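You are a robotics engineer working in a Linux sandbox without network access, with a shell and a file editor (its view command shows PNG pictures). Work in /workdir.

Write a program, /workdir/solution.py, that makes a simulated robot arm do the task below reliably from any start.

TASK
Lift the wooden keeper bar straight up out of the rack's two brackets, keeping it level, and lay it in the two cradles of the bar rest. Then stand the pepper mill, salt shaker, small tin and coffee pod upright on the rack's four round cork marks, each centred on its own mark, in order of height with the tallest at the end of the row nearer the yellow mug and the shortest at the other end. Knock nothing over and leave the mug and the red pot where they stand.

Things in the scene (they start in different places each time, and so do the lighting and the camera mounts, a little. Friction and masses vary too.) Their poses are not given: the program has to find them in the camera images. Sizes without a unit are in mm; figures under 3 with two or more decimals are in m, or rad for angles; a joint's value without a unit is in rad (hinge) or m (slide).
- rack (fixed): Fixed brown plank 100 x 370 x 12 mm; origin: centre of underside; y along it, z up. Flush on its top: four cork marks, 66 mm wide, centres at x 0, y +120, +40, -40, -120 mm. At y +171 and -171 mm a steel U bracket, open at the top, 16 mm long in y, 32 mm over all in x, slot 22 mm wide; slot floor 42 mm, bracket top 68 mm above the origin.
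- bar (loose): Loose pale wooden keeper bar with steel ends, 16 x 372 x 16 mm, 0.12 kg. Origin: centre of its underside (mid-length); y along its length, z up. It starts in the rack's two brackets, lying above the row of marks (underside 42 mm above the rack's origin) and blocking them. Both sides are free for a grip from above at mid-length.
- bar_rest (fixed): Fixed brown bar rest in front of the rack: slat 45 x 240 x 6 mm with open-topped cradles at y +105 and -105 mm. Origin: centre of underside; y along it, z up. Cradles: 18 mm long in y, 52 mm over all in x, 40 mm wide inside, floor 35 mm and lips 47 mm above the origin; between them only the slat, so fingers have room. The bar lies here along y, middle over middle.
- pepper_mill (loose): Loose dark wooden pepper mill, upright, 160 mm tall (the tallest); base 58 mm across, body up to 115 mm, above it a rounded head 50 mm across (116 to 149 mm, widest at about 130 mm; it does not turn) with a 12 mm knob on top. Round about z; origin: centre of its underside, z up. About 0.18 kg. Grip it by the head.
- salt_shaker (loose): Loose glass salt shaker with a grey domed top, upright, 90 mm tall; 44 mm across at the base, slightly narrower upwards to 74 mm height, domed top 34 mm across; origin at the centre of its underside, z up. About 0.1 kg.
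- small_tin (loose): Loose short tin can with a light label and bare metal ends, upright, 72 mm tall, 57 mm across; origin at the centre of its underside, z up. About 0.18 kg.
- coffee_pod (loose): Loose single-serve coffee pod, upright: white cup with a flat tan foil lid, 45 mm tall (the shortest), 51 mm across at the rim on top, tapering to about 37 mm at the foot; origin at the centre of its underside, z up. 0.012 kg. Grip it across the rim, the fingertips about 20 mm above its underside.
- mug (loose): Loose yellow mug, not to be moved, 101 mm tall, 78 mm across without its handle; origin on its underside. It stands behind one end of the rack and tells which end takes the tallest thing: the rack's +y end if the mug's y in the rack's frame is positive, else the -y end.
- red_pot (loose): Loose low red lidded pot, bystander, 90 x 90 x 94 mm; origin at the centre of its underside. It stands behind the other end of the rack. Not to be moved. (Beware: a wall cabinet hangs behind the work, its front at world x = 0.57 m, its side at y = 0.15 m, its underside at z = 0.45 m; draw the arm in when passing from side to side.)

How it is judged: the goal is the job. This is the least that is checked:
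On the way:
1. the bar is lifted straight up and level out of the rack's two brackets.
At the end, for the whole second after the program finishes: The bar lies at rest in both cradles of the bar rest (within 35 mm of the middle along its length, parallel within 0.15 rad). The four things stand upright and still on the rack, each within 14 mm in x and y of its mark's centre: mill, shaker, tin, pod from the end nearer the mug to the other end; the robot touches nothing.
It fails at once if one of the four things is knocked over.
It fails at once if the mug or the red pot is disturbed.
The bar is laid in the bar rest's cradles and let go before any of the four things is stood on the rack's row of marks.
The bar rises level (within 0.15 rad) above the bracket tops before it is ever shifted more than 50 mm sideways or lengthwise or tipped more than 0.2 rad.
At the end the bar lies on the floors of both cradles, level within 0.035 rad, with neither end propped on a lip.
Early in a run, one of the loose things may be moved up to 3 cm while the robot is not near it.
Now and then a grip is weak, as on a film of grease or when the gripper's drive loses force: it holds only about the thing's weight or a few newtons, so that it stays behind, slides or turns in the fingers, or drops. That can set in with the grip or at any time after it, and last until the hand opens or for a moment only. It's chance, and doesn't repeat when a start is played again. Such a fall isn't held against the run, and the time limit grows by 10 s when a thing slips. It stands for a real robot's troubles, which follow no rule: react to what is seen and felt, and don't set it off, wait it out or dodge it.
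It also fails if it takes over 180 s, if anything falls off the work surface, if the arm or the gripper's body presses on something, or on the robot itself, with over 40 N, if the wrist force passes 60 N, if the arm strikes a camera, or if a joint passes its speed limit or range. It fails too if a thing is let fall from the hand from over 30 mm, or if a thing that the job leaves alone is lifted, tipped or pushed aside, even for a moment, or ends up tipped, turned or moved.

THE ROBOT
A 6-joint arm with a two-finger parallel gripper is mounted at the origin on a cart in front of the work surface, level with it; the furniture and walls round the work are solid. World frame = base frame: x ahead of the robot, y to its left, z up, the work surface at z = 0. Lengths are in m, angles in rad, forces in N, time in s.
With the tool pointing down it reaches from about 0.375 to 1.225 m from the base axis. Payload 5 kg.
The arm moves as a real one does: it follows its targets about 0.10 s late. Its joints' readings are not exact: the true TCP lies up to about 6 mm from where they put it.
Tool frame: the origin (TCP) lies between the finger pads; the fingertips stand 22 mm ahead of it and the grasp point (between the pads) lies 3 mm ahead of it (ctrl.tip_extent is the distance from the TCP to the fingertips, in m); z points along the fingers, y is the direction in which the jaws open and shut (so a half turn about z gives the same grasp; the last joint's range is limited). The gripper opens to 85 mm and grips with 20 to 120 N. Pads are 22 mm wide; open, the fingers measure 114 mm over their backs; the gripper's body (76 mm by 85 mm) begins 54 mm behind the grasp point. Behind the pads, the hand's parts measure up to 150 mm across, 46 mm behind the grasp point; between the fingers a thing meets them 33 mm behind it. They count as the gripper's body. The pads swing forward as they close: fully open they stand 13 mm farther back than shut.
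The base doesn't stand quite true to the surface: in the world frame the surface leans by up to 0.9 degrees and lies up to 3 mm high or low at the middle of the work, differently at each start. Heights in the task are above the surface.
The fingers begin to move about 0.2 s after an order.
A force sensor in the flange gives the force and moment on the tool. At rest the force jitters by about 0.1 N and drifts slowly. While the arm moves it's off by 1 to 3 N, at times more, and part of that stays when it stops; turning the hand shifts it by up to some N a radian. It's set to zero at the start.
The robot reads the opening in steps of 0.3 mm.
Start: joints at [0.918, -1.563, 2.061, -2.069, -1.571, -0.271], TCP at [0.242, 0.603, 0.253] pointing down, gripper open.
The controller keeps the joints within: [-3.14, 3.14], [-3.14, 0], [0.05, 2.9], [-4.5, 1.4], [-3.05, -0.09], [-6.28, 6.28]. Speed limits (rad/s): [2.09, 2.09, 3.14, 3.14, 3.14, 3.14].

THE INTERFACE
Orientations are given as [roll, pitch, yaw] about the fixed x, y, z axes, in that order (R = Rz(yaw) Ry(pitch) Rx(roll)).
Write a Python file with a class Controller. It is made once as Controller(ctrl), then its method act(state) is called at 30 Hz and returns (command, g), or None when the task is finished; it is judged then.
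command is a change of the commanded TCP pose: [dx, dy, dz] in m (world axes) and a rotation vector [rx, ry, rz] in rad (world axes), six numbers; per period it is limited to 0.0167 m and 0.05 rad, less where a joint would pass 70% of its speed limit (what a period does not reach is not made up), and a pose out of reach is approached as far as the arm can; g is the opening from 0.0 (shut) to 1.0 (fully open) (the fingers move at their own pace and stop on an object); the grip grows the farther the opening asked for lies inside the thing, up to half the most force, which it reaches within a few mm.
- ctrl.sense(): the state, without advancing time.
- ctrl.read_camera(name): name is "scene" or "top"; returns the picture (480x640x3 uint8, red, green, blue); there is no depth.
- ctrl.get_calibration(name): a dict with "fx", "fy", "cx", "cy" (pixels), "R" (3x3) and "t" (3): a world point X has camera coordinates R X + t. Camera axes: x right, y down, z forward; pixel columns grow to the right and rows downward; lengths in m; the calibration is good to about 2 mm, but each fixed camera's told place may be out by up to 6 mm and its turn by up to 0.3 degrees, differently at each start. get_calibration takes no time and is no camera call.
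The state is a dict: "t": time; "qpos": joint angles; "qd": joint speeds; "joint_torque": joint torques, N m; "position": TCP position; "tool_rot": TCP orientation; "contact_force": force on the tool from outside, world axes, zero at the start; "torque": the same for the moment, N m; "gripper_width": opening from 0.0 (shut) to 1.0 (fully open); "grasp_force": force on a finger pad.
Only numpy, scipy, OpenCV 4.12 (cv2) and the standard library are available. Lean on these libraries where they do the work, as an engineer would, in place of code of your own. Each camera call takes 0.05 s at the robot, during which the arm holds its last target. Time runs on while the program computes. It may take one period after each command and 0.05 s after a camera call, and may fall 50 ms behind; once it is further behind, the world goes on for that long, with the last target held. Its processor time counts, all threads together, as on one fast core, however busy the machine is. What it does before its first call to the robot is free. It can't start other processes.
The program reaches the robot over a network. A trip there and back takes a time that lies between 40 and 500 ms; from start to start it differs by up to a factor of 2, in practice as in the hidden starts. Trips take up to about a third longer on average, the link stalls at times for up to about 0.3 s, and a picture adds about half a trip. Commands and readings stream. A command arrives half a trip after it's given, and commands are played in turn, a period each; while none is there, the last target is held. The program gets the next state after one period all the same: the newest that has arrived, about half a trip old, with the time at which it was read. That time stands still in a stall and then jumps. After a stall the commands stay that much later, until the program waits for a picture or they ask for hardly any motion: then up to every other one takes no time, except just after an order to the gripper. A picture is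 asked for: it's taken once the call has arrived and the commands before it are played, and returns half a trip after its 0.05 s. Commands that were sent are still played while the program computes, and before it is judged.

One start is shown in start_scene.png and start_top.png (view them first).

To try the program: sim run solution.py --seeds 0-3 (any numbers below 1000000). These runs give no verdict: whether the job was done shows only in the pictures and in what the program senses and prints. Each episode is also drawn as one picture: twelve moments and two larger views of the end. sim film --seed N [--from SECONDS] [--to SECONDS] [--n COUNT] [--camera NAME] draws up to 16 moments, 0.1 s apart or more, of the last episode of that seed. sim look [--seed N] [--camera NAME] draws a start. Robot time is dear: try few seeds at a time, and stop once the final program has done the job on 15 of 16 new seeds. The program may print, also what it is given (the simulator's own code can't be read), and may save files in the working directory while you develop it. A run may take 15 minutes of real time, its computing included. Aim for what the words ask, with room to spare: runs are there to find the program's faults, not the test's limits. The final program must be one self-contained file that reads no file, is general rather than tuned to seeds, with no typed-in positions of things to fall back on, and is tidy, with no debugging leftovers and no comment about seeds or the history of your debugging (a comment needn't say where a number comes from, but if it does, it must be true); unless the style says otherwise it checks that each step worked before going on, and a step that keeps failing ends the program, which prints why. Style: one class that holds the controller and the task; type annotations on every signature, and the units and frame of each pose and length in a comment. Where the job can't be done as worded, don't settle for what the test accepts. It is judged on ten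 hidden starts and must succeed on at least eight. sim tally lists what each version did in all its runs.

View /workdir/start_scene.png

View /workdir/start_top.png

```bash
cd /workdir; ls -la; sim --help; sim run --help; sim look --help; sim film --help; nproc; python3 -V
```

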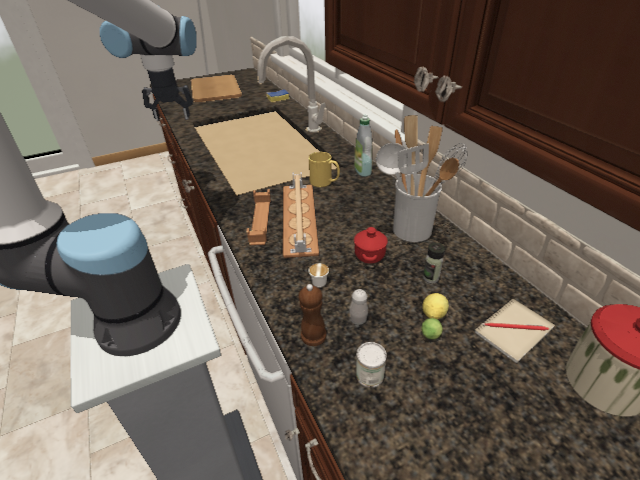

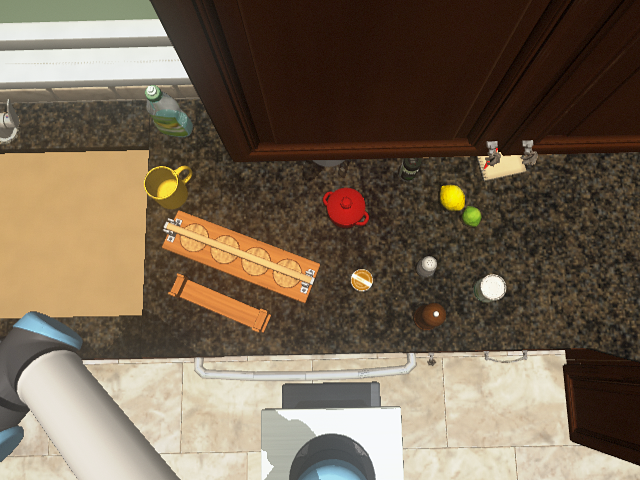

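```text
total 936
drwxr-xr-x  3 agent agent   4096 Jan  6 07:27 .
drwxr-xr-x 23 root  root    4096 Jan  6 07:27 ..
drwxr-xr-x  2 agent agent   4096 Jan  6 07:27 pics
-rw-r--r--  1 agent agent 451465 Jan  1  1970 start_scene.png
-rw-r--r--  1 agent agent 489779 Jan  1  1970 start_top.png
usage: sim [-h] {run,look,film,tally} ...

positional arguments:
  {run,look,film,tally}

options:
  -h, --help            show this help message and exit
usage: sim run [-h] [--seeds SEEDS] [--film] program

positional arguments:
  program

options:
  -h, --help     show this help message and exit
  --seeds SEEDS
  --film
usage: sim look [-h] [--seed SEED] [--camera CAMERA]

options:
  -h, --help       show this help message and exit
  --seed SEED
  --camera CAMERA
usage: sim film [-h] [--seed SEED] [--from START] [--to STOP] [--n N]
                [--camera CAMERA]

options:
  -h, --help       show this help message and exit
  --seed SEED
  --from START
  --to STOP
  --n N
  --camera CAMERA
4
Python 3.13.15
```

```bash
cd /workdir; time sim look --seed 1; sim look --seed 1 --camera top; ls -la pics; sim tally; python3 -c "import scipy,cv2,numpy;print(scipy.__version__,numpy.__version__)"; pip list 2>/dev/null
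```

```text
picture: /workdir/pics/look_1.png
picture: /workdir/pics/look_2.png
total 936
drwxr-xr-x 2 agent agent   4096 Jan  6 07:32 .
drwxr-xr-x 3 agent agent   4096 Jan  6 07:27 ..
-rw-r--r-- 1 agent agent 450289 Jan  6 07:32 look_1.png
-rw-r--r-- 1 agent agent 496889 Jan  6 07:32 look_2.png
no runs yet
1.16.1 2.3.5

real	0m14.018s
user	0m0.051s
sys	0m0.020s
```

```bash
cd /workdir; mkdir -p looks; cp pics/look_1.png looks/s1_scene.png; cp pics/look_2.png looks/s1_top.png; for s in 2 3 4 5 6 7 8 9; do for c in scene top; do p=$(sim look --seed $s --camera $c | awk '{print $2}'); cp $p looks/s${s}_$c.png; done; done
python3 -c "
import cv2,numpy as np
for c in ['top','scene']:
    im=[cv2.imread(f'looks/s{s}_{c}.png') for s in range(1,10)]
    print(im[0].shape)
    cv2.imwrite(f'looks/m_{c}.png',np.vstack([np.hstack(im[i*3:i*3+3]) for i in range(3)]))
"
```

View /workdir/looks/m_top.png

View /workdir/looks/m_scene.png

```text
(480, 640, 3)
(480, 640, 3)
```

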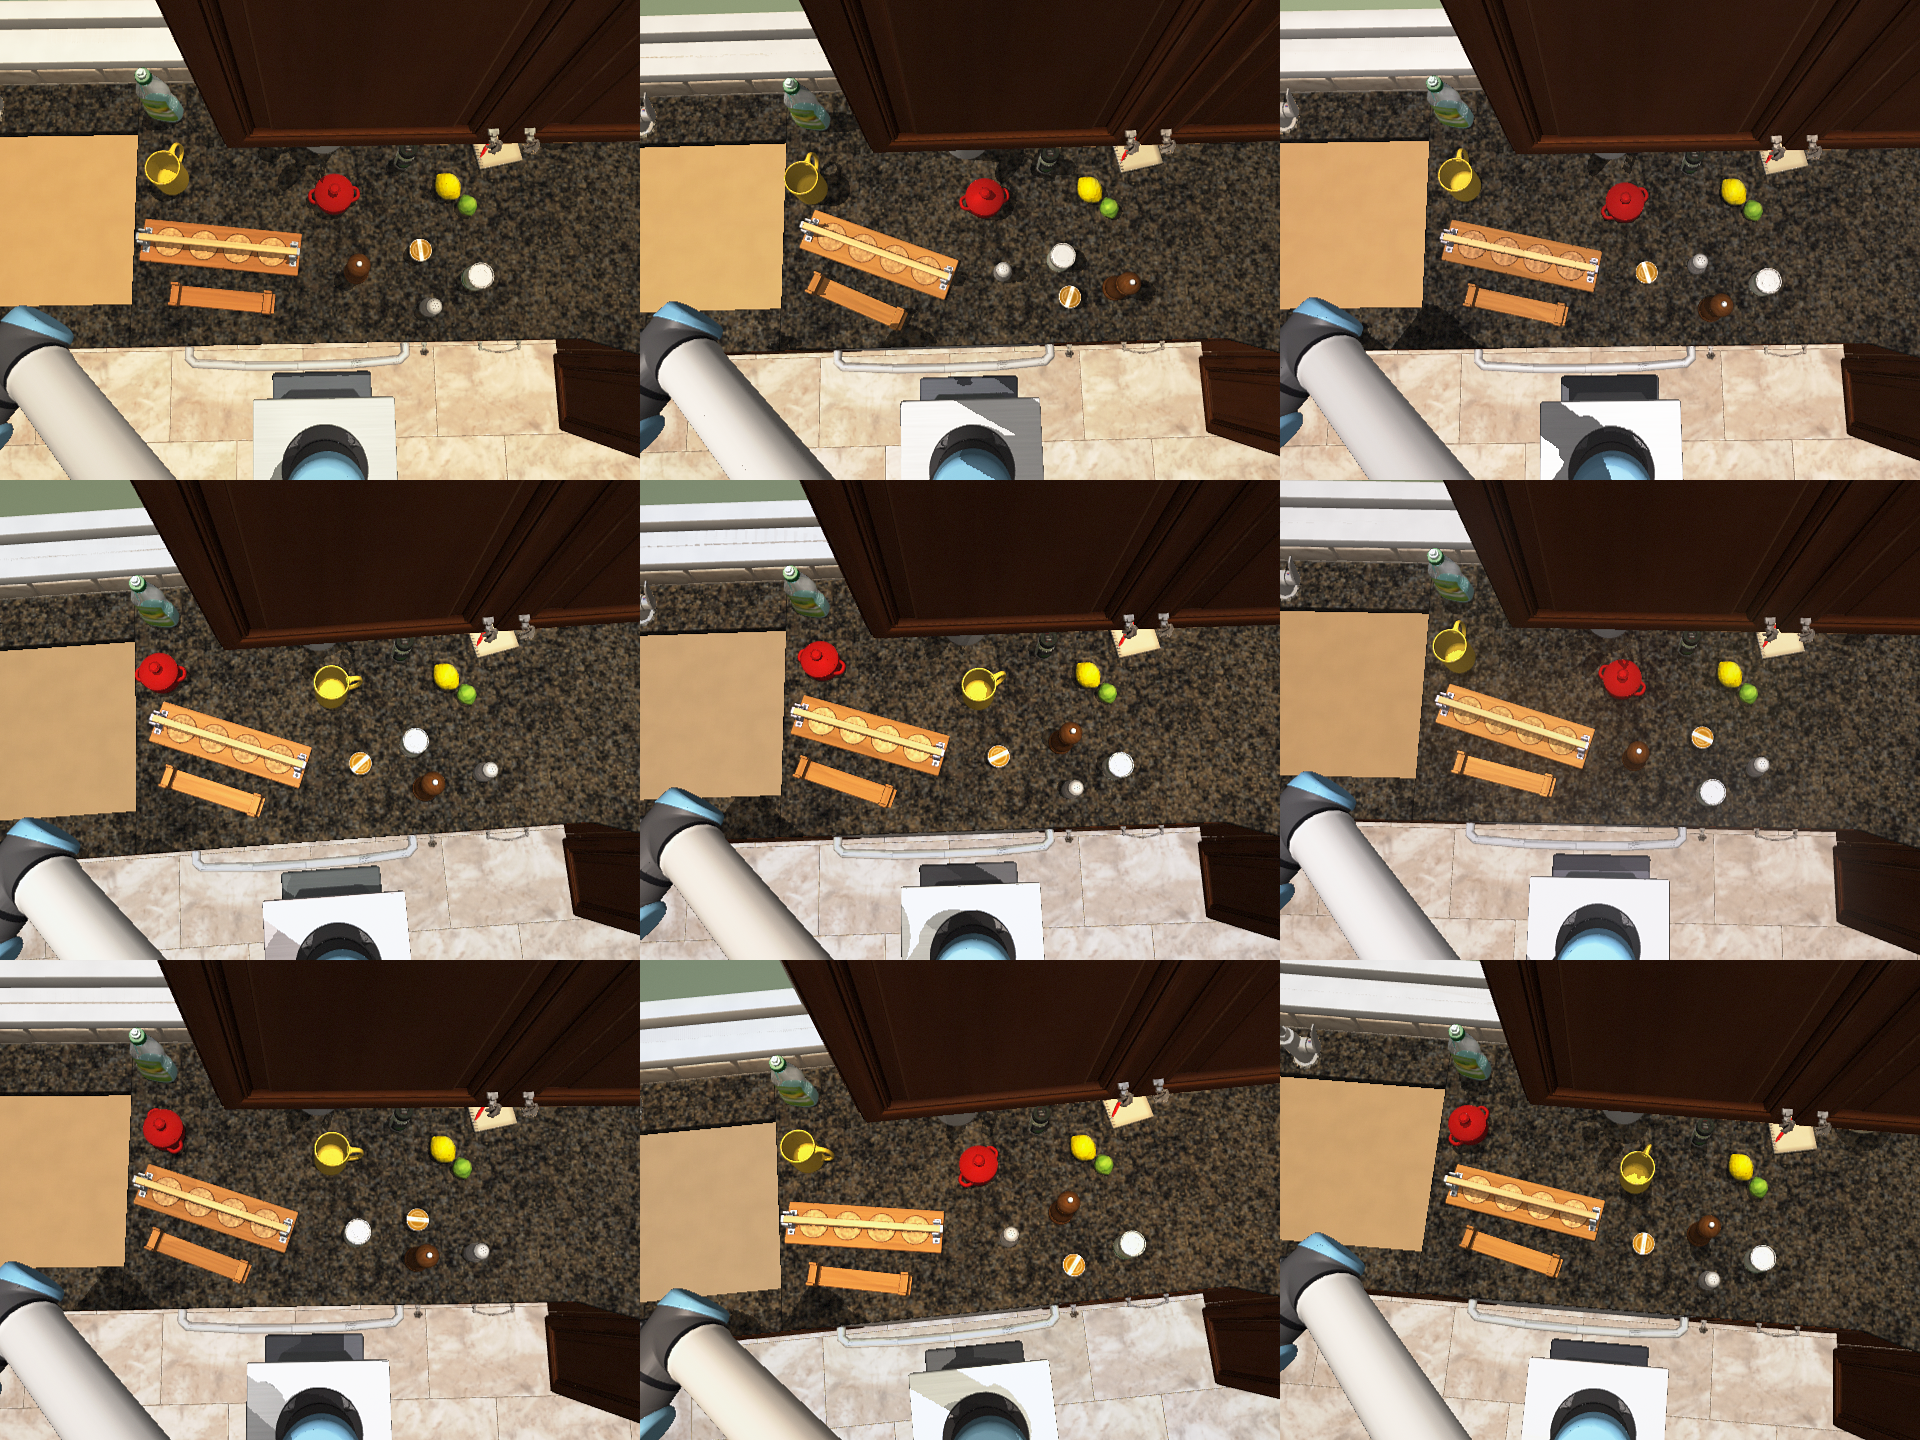

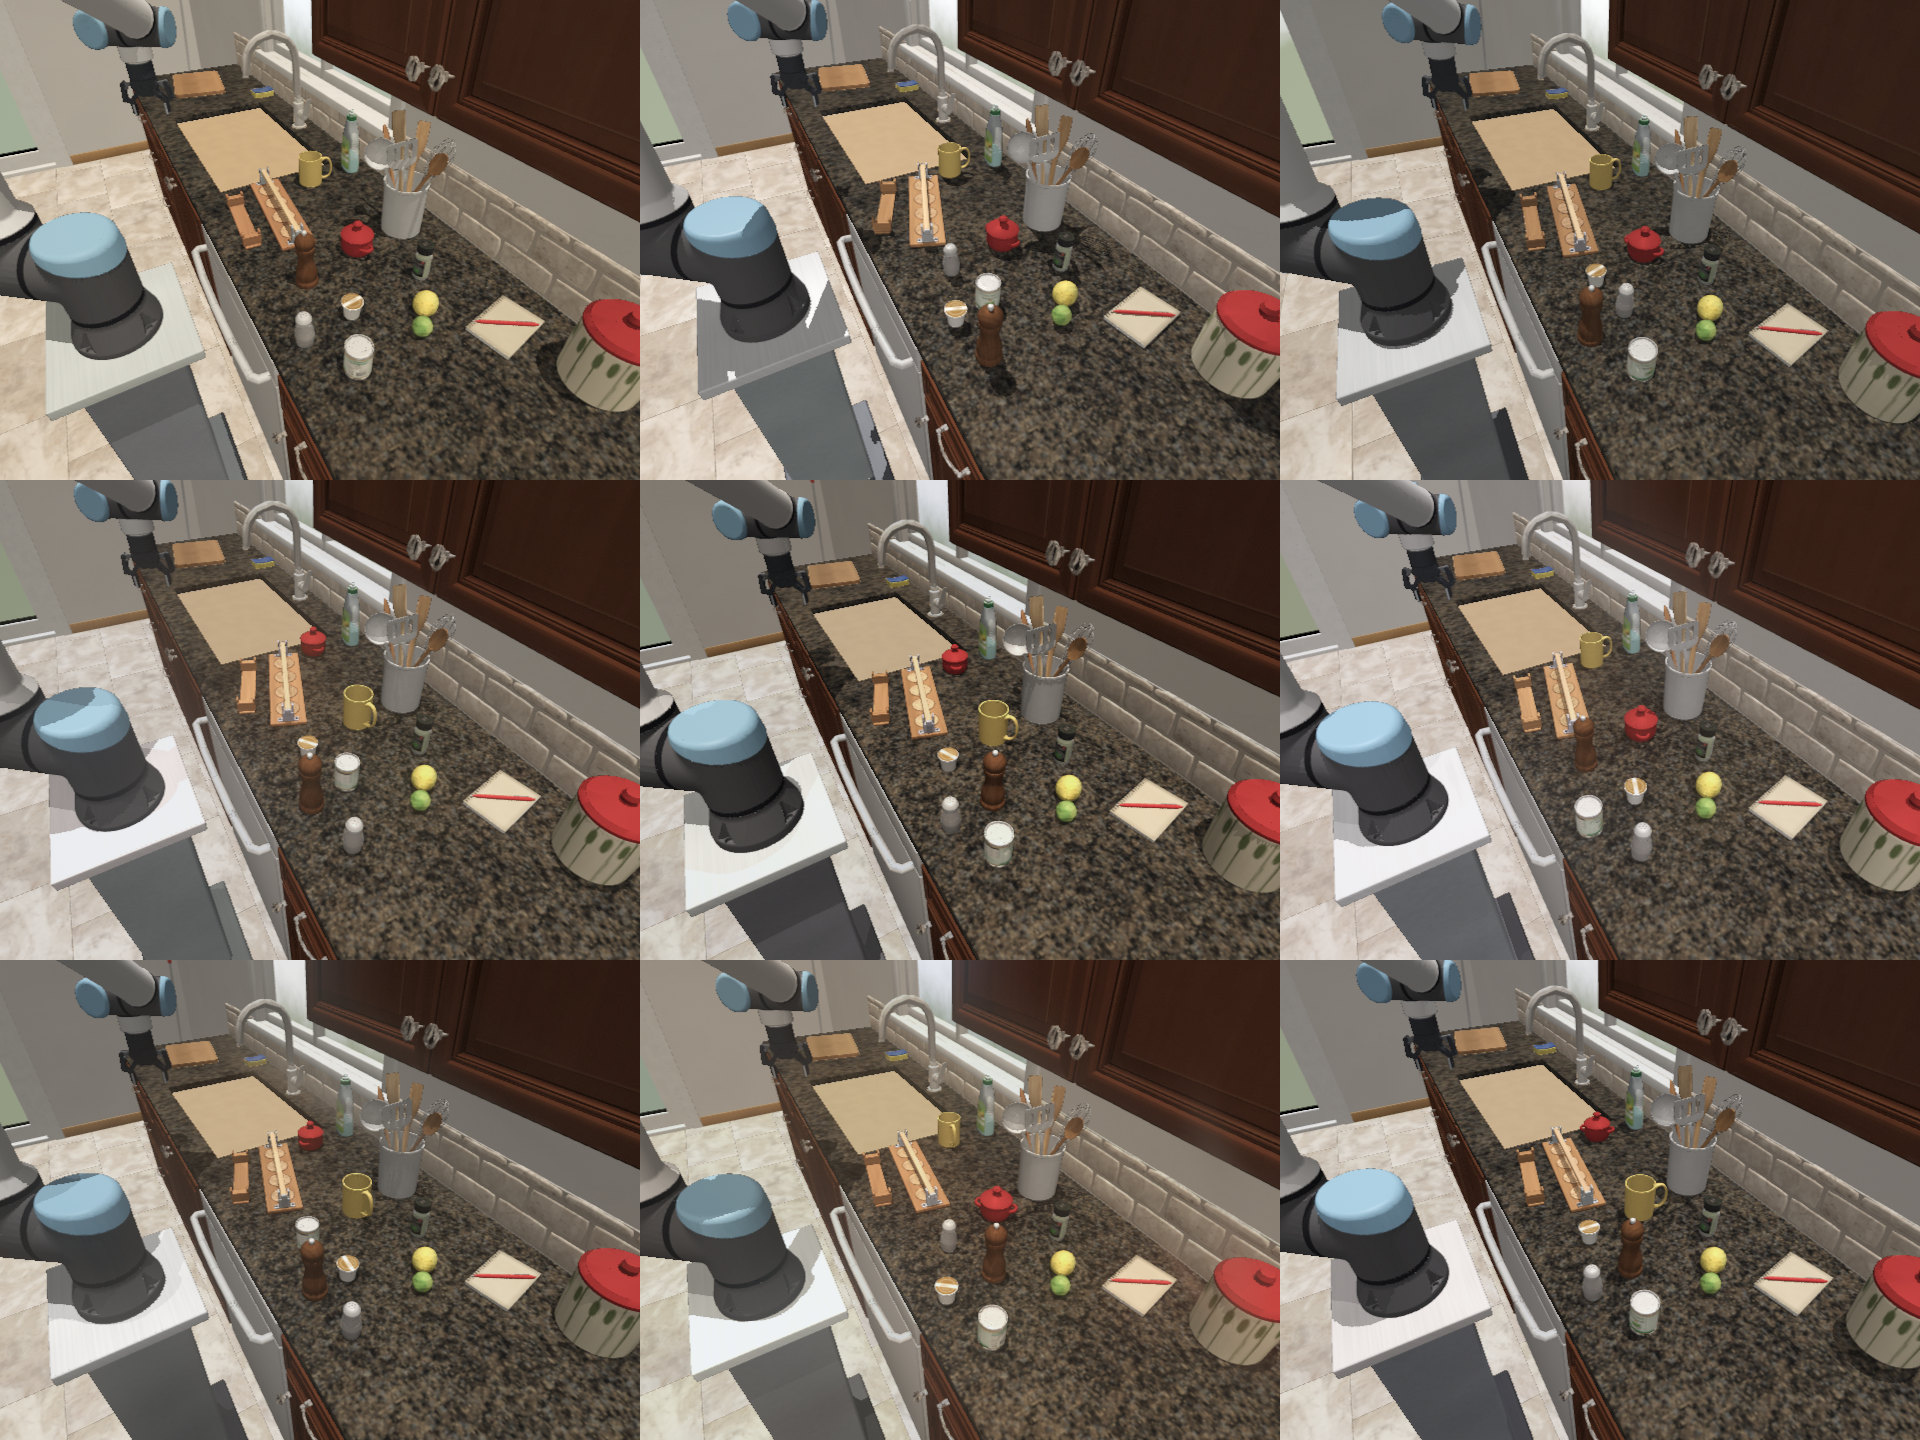

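```bash
cd /workdir; mkdir -p data; cat > probe0.py <<'E'
import numpy as np, pickle, time, os
class Controller:
    def __init__(s,ctrl):
        s.c=ctrl; s.n=0
    def act(s,st):
        c=s.c
        if s.n==0:
            d={'st':st}
            for k in ('top','scene'):
                t0=c.sense()['t']
                d[k]=c.read_camera(k); d[k+'_cal']=c.get_calibration(k)
                print(k,t0,c.sense()['t'])
            n=len(os.listdir('/workdir/data'))
            pickle.dump(d,open(f'/workdir/data/start_{time.time():.2f}_{os.getpid()}.pkl','wb'))
            print(st,d['top_cal'],d['scene_cal'],c.tip_extent,[a for a in dir(c) if a[0]!='_'])
        s.n+=1
        print('t',round(st['t'],3),end=' ')
        if s.n>5: return None
        return np.zeros(6),1.0
E
time sim run probe0.py --seeds 0-1; ls data
```

```text
seed 0: ran (2.23 s)
  peaks (forces smoothed over 0.04 s; joint_speed as a share of its limit): {'wrist_N': 0.03, 'joint_speed': 0.0}
  printed:
    top 0.0 0.2333
    scene 0.2333 0.5417
    {'t': 0.0, 'qpos': array([ 0.91799636, -1.56330179,  2.06120671, -2.06879867, -1.5707993 ,
           -0.27100927]), 'qd': array([ 0.00159617, -0.00092804, -0.00341071, -0.00165374, -0.00180087,
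           -0.00011488]), 'joint_torque': array([-4.45420311e-03, -4.29050866e+01, -4.11050883e+01, -4.12073461e+00,
           -9.02291663e-03,  1.02623799e-02]), 'position': array([0.24219554, 0.60320732, 0.25334294]), 'tool_rot': array([ 3.14156370e+00, -9.30736829e-05,  1.18900563e+00]), 'contact_force': array([0., 0., 0.]), 'torque': array([-8.95070957e-05, -1.25939343e-03,  7.61820184e-04]), 'grasp_force': 0.0, 'gripper_width': 1.0008196721311475} {'fx': 580.0497938784401, 'fy': 580.0497938784401, 'cx': 322.4108074449905, 'cy': 241.73338634264852, 'R': array([[ 0.00257174, -0.99997938, -0.00588439],
           [-0.98092767, -0.00137898, -0.19436822],
           [ 0.1943561 ,  0.00627203, -0.98091099]]), 't': array([0.01808395, 0.52807075, 1.27130128])} {'fx': 405.8304703080358, 'fy': 405.8304703080358, 'cx': 323.1342307118118, 'cy': 232.6674909512382, 'R': array([[ 0.87946107, -0.47498372, -0.03063816],
           [-0.31059233, -0.5239214 , -0.79311964],
           [ 0.36066693,  0.70703382, -0.60829478]]), 't': array([-0.44203299,  0.19804151,  0.94578774])} 0.022 ['Unreachable', 'get_calibration', 'read_camera', 'sense', 'tip_extent']
    t 0.0 t 0.575 t 0.625 t 0.658 t 0.692 t 0.717 
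seed 1: ran (2.29 s)
  peaks (forces smoothed over 0.04 s; joint_speed as a share of its limit): {'wrist_N': 0.03, 'joint_speed': 0.0}
  printed:
    top 0.0 0.2583
    scene 0.2583 0.5667
    {'t': 0.0, 'qpos': array([ 0.9180007 , -1.56329782,  2.06120059, -2.06880305, -1.57079802,
           -0.27099773]), 'qd': array([-0.00060572,  0.00056524, -0.00268972, -0.00028121,  0.00370863,
            0.00266622]), 'joint_torque': array([-6.62622699e-01, -4.18490234e+01, -4.14244402e+01, -4.14641759e+00,
            1.11445719e-02,  2.42045852e-02]), 'position': array([0.24219555, 0.60321237, 0.25334478]), 'tool_rot': array([ 3.14156320e+00, -9.97092001e-05,  1.18899843e+00]), 'contact_force': array([0., 0., 0.]), 'torque': array([0.01459709, 0.00973083, 0.00550034]), 'grasp_force': 0.0, 'gripper_width': 1.0008196721311475} {'fx': 580.0497938784401, 'fy': 580.0497938784401, 'cx': 322.4108074449905, 'cy': 241.73338634264852, 'R': array([[-0.01899083, -0.99980925,  0.00456155],
           [-0.98721548,  0.01802908, -0.15836841],
           [ 0.15825596, -0.00751078, -0.98736956]]), 't': array([0.01183111, 0.49613646, 1.28294799])} {'fx': 405.8304703080358, 'fy': 405.8304703080358, 'cx': 323.1342307118118, 'cy': 232.6674909512382, 'R': array([[ 0.87975144, -0.47525867, -0.01290739],
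           [-0.30227236, -0.53816885, -0.78676916],
           [ 0.36697251,  0.69606284, -0.61711238]]), 't': array([-0.46500254,  0.21171501,  0.92353075])} 0.022 ['Unreachable', 'get_calibration', 'read_camera', 'sense', 'tip_extent']
    t 0.0 t 0.6 t 0.633 t 0.683 t 0.717 t 0.75 
seed 0 drawn, picture: /workdir/pics/film_2_0.png
seed 1 drawn, picture: /workdir/pics/film_2_1.png
2 run
start_1799220854.36_1152.pkl
start_1799220857.31_1153.pkl

real	0m26.993s
user	0m0.087s
sys	0m0.013s
```

```bash
cd /workdir; sed -i '/print/d' probe0.py; sed -i 's/s.n>5/s.n>0/' probe0.py; time sim run probe0.py --seeds 2-11 | grep ran; cat > ld.py <<'E'
import pickle,glob,numpy as np,cv2
def load(): return [pickle.load(open(f,'rb')) for f in sorted(glob.glob('/workdir/data/start_*.pkl'))]
E
python3 -c "
from ld import *
D=load()
for d in D:
    print(*[(-d[k+'_cal']['R'].T@d[k+'_cal']['t']).round(3) for k in ('top','scene')],d['top_cal']['fx'],d['top_cal']['cx'])
cv2.imwrite('v.png',np.vstack([cv2.resize(D[i]['top'][150:350,130:530,::-1],None,fx=4,fy=4,interpolation=cv2.INTER_CUBIC) for i in (0,2)]))
cv2.imwrite('v2.png',np.hstack([cv2.resize(D[i]['scene'][140:400,210:450,::-1],None,fx=4,fy=4,interpolation=cv2.INTER_CUBIC) for i in (0,2)]))
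"
```

View /workdir/v.png

View /workdir/v2.png

```text
seed 2: ran (1.88 s)
seed 3: ran (1.79 s)
seed 4: ran (1.77 s)
seed 5: ran (2.16 s)
seed 6: ran (1.85 s)
seed 7: ran (1.77 s)
seed 8: ran (1.96 s)
seed 9: ran (1.77 s)
seed 10: ran (1.94 s)
seed 11: ran (1.92 s)
[0.287 0.013 1.345] [ 0.134 -0.75   0.73 ] 580.0497938784401 322.4108074449905
[0.271 0.011 1.35 ] [ 0.109 -0.775  0.719] 580.0497938784401 322.4108074449905
[ 0.252 -0.002  1.36 ] [ 0.103 -0.761  0.724] 580.0497938784401 322.4108074449905
[ 0.253 -0.01   1.37 ] [ 0.102 -0.777  0.721] 580.0497938784401 322.4108074449905
[0.284 0.013 1.344] [ 0.127 -0.745  0.755] 580.0497938784401 322.4108074449905
[ 0.247 -0.008  1.368] [ 0.116 -0.75   0.713] 580.0497938784401 322.4108074449905
[ 0.269 -0.012  1.375] [ 0.135 -0.743  0.752] 580.0497938784401 322.4108074449905
[0.262 0.004 1.339] [ 0.09  -0.771  0.709] 580.0497938784401 322.4108074449905
[0.253 0.018 1.362] [ 0.098 -0.748  0.746] 580.0497938784401 322.4108074449905
[0.258 0.012 1.368] [ 0.113 -0.733  0.73 ] 580.0497938784401 322.4108074449905
[ 0.274 -0.002  1.377] [ 0.103 -0.752  0.723] 580.0497938784401 322.4108074449905
[0.24  0.015 1.336] [ 0.092 -0.741  0.742] 580.0497938784401 322.4108074449905

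real	0m38.778s
user	0m0.084s
sys	0m0.024s
```

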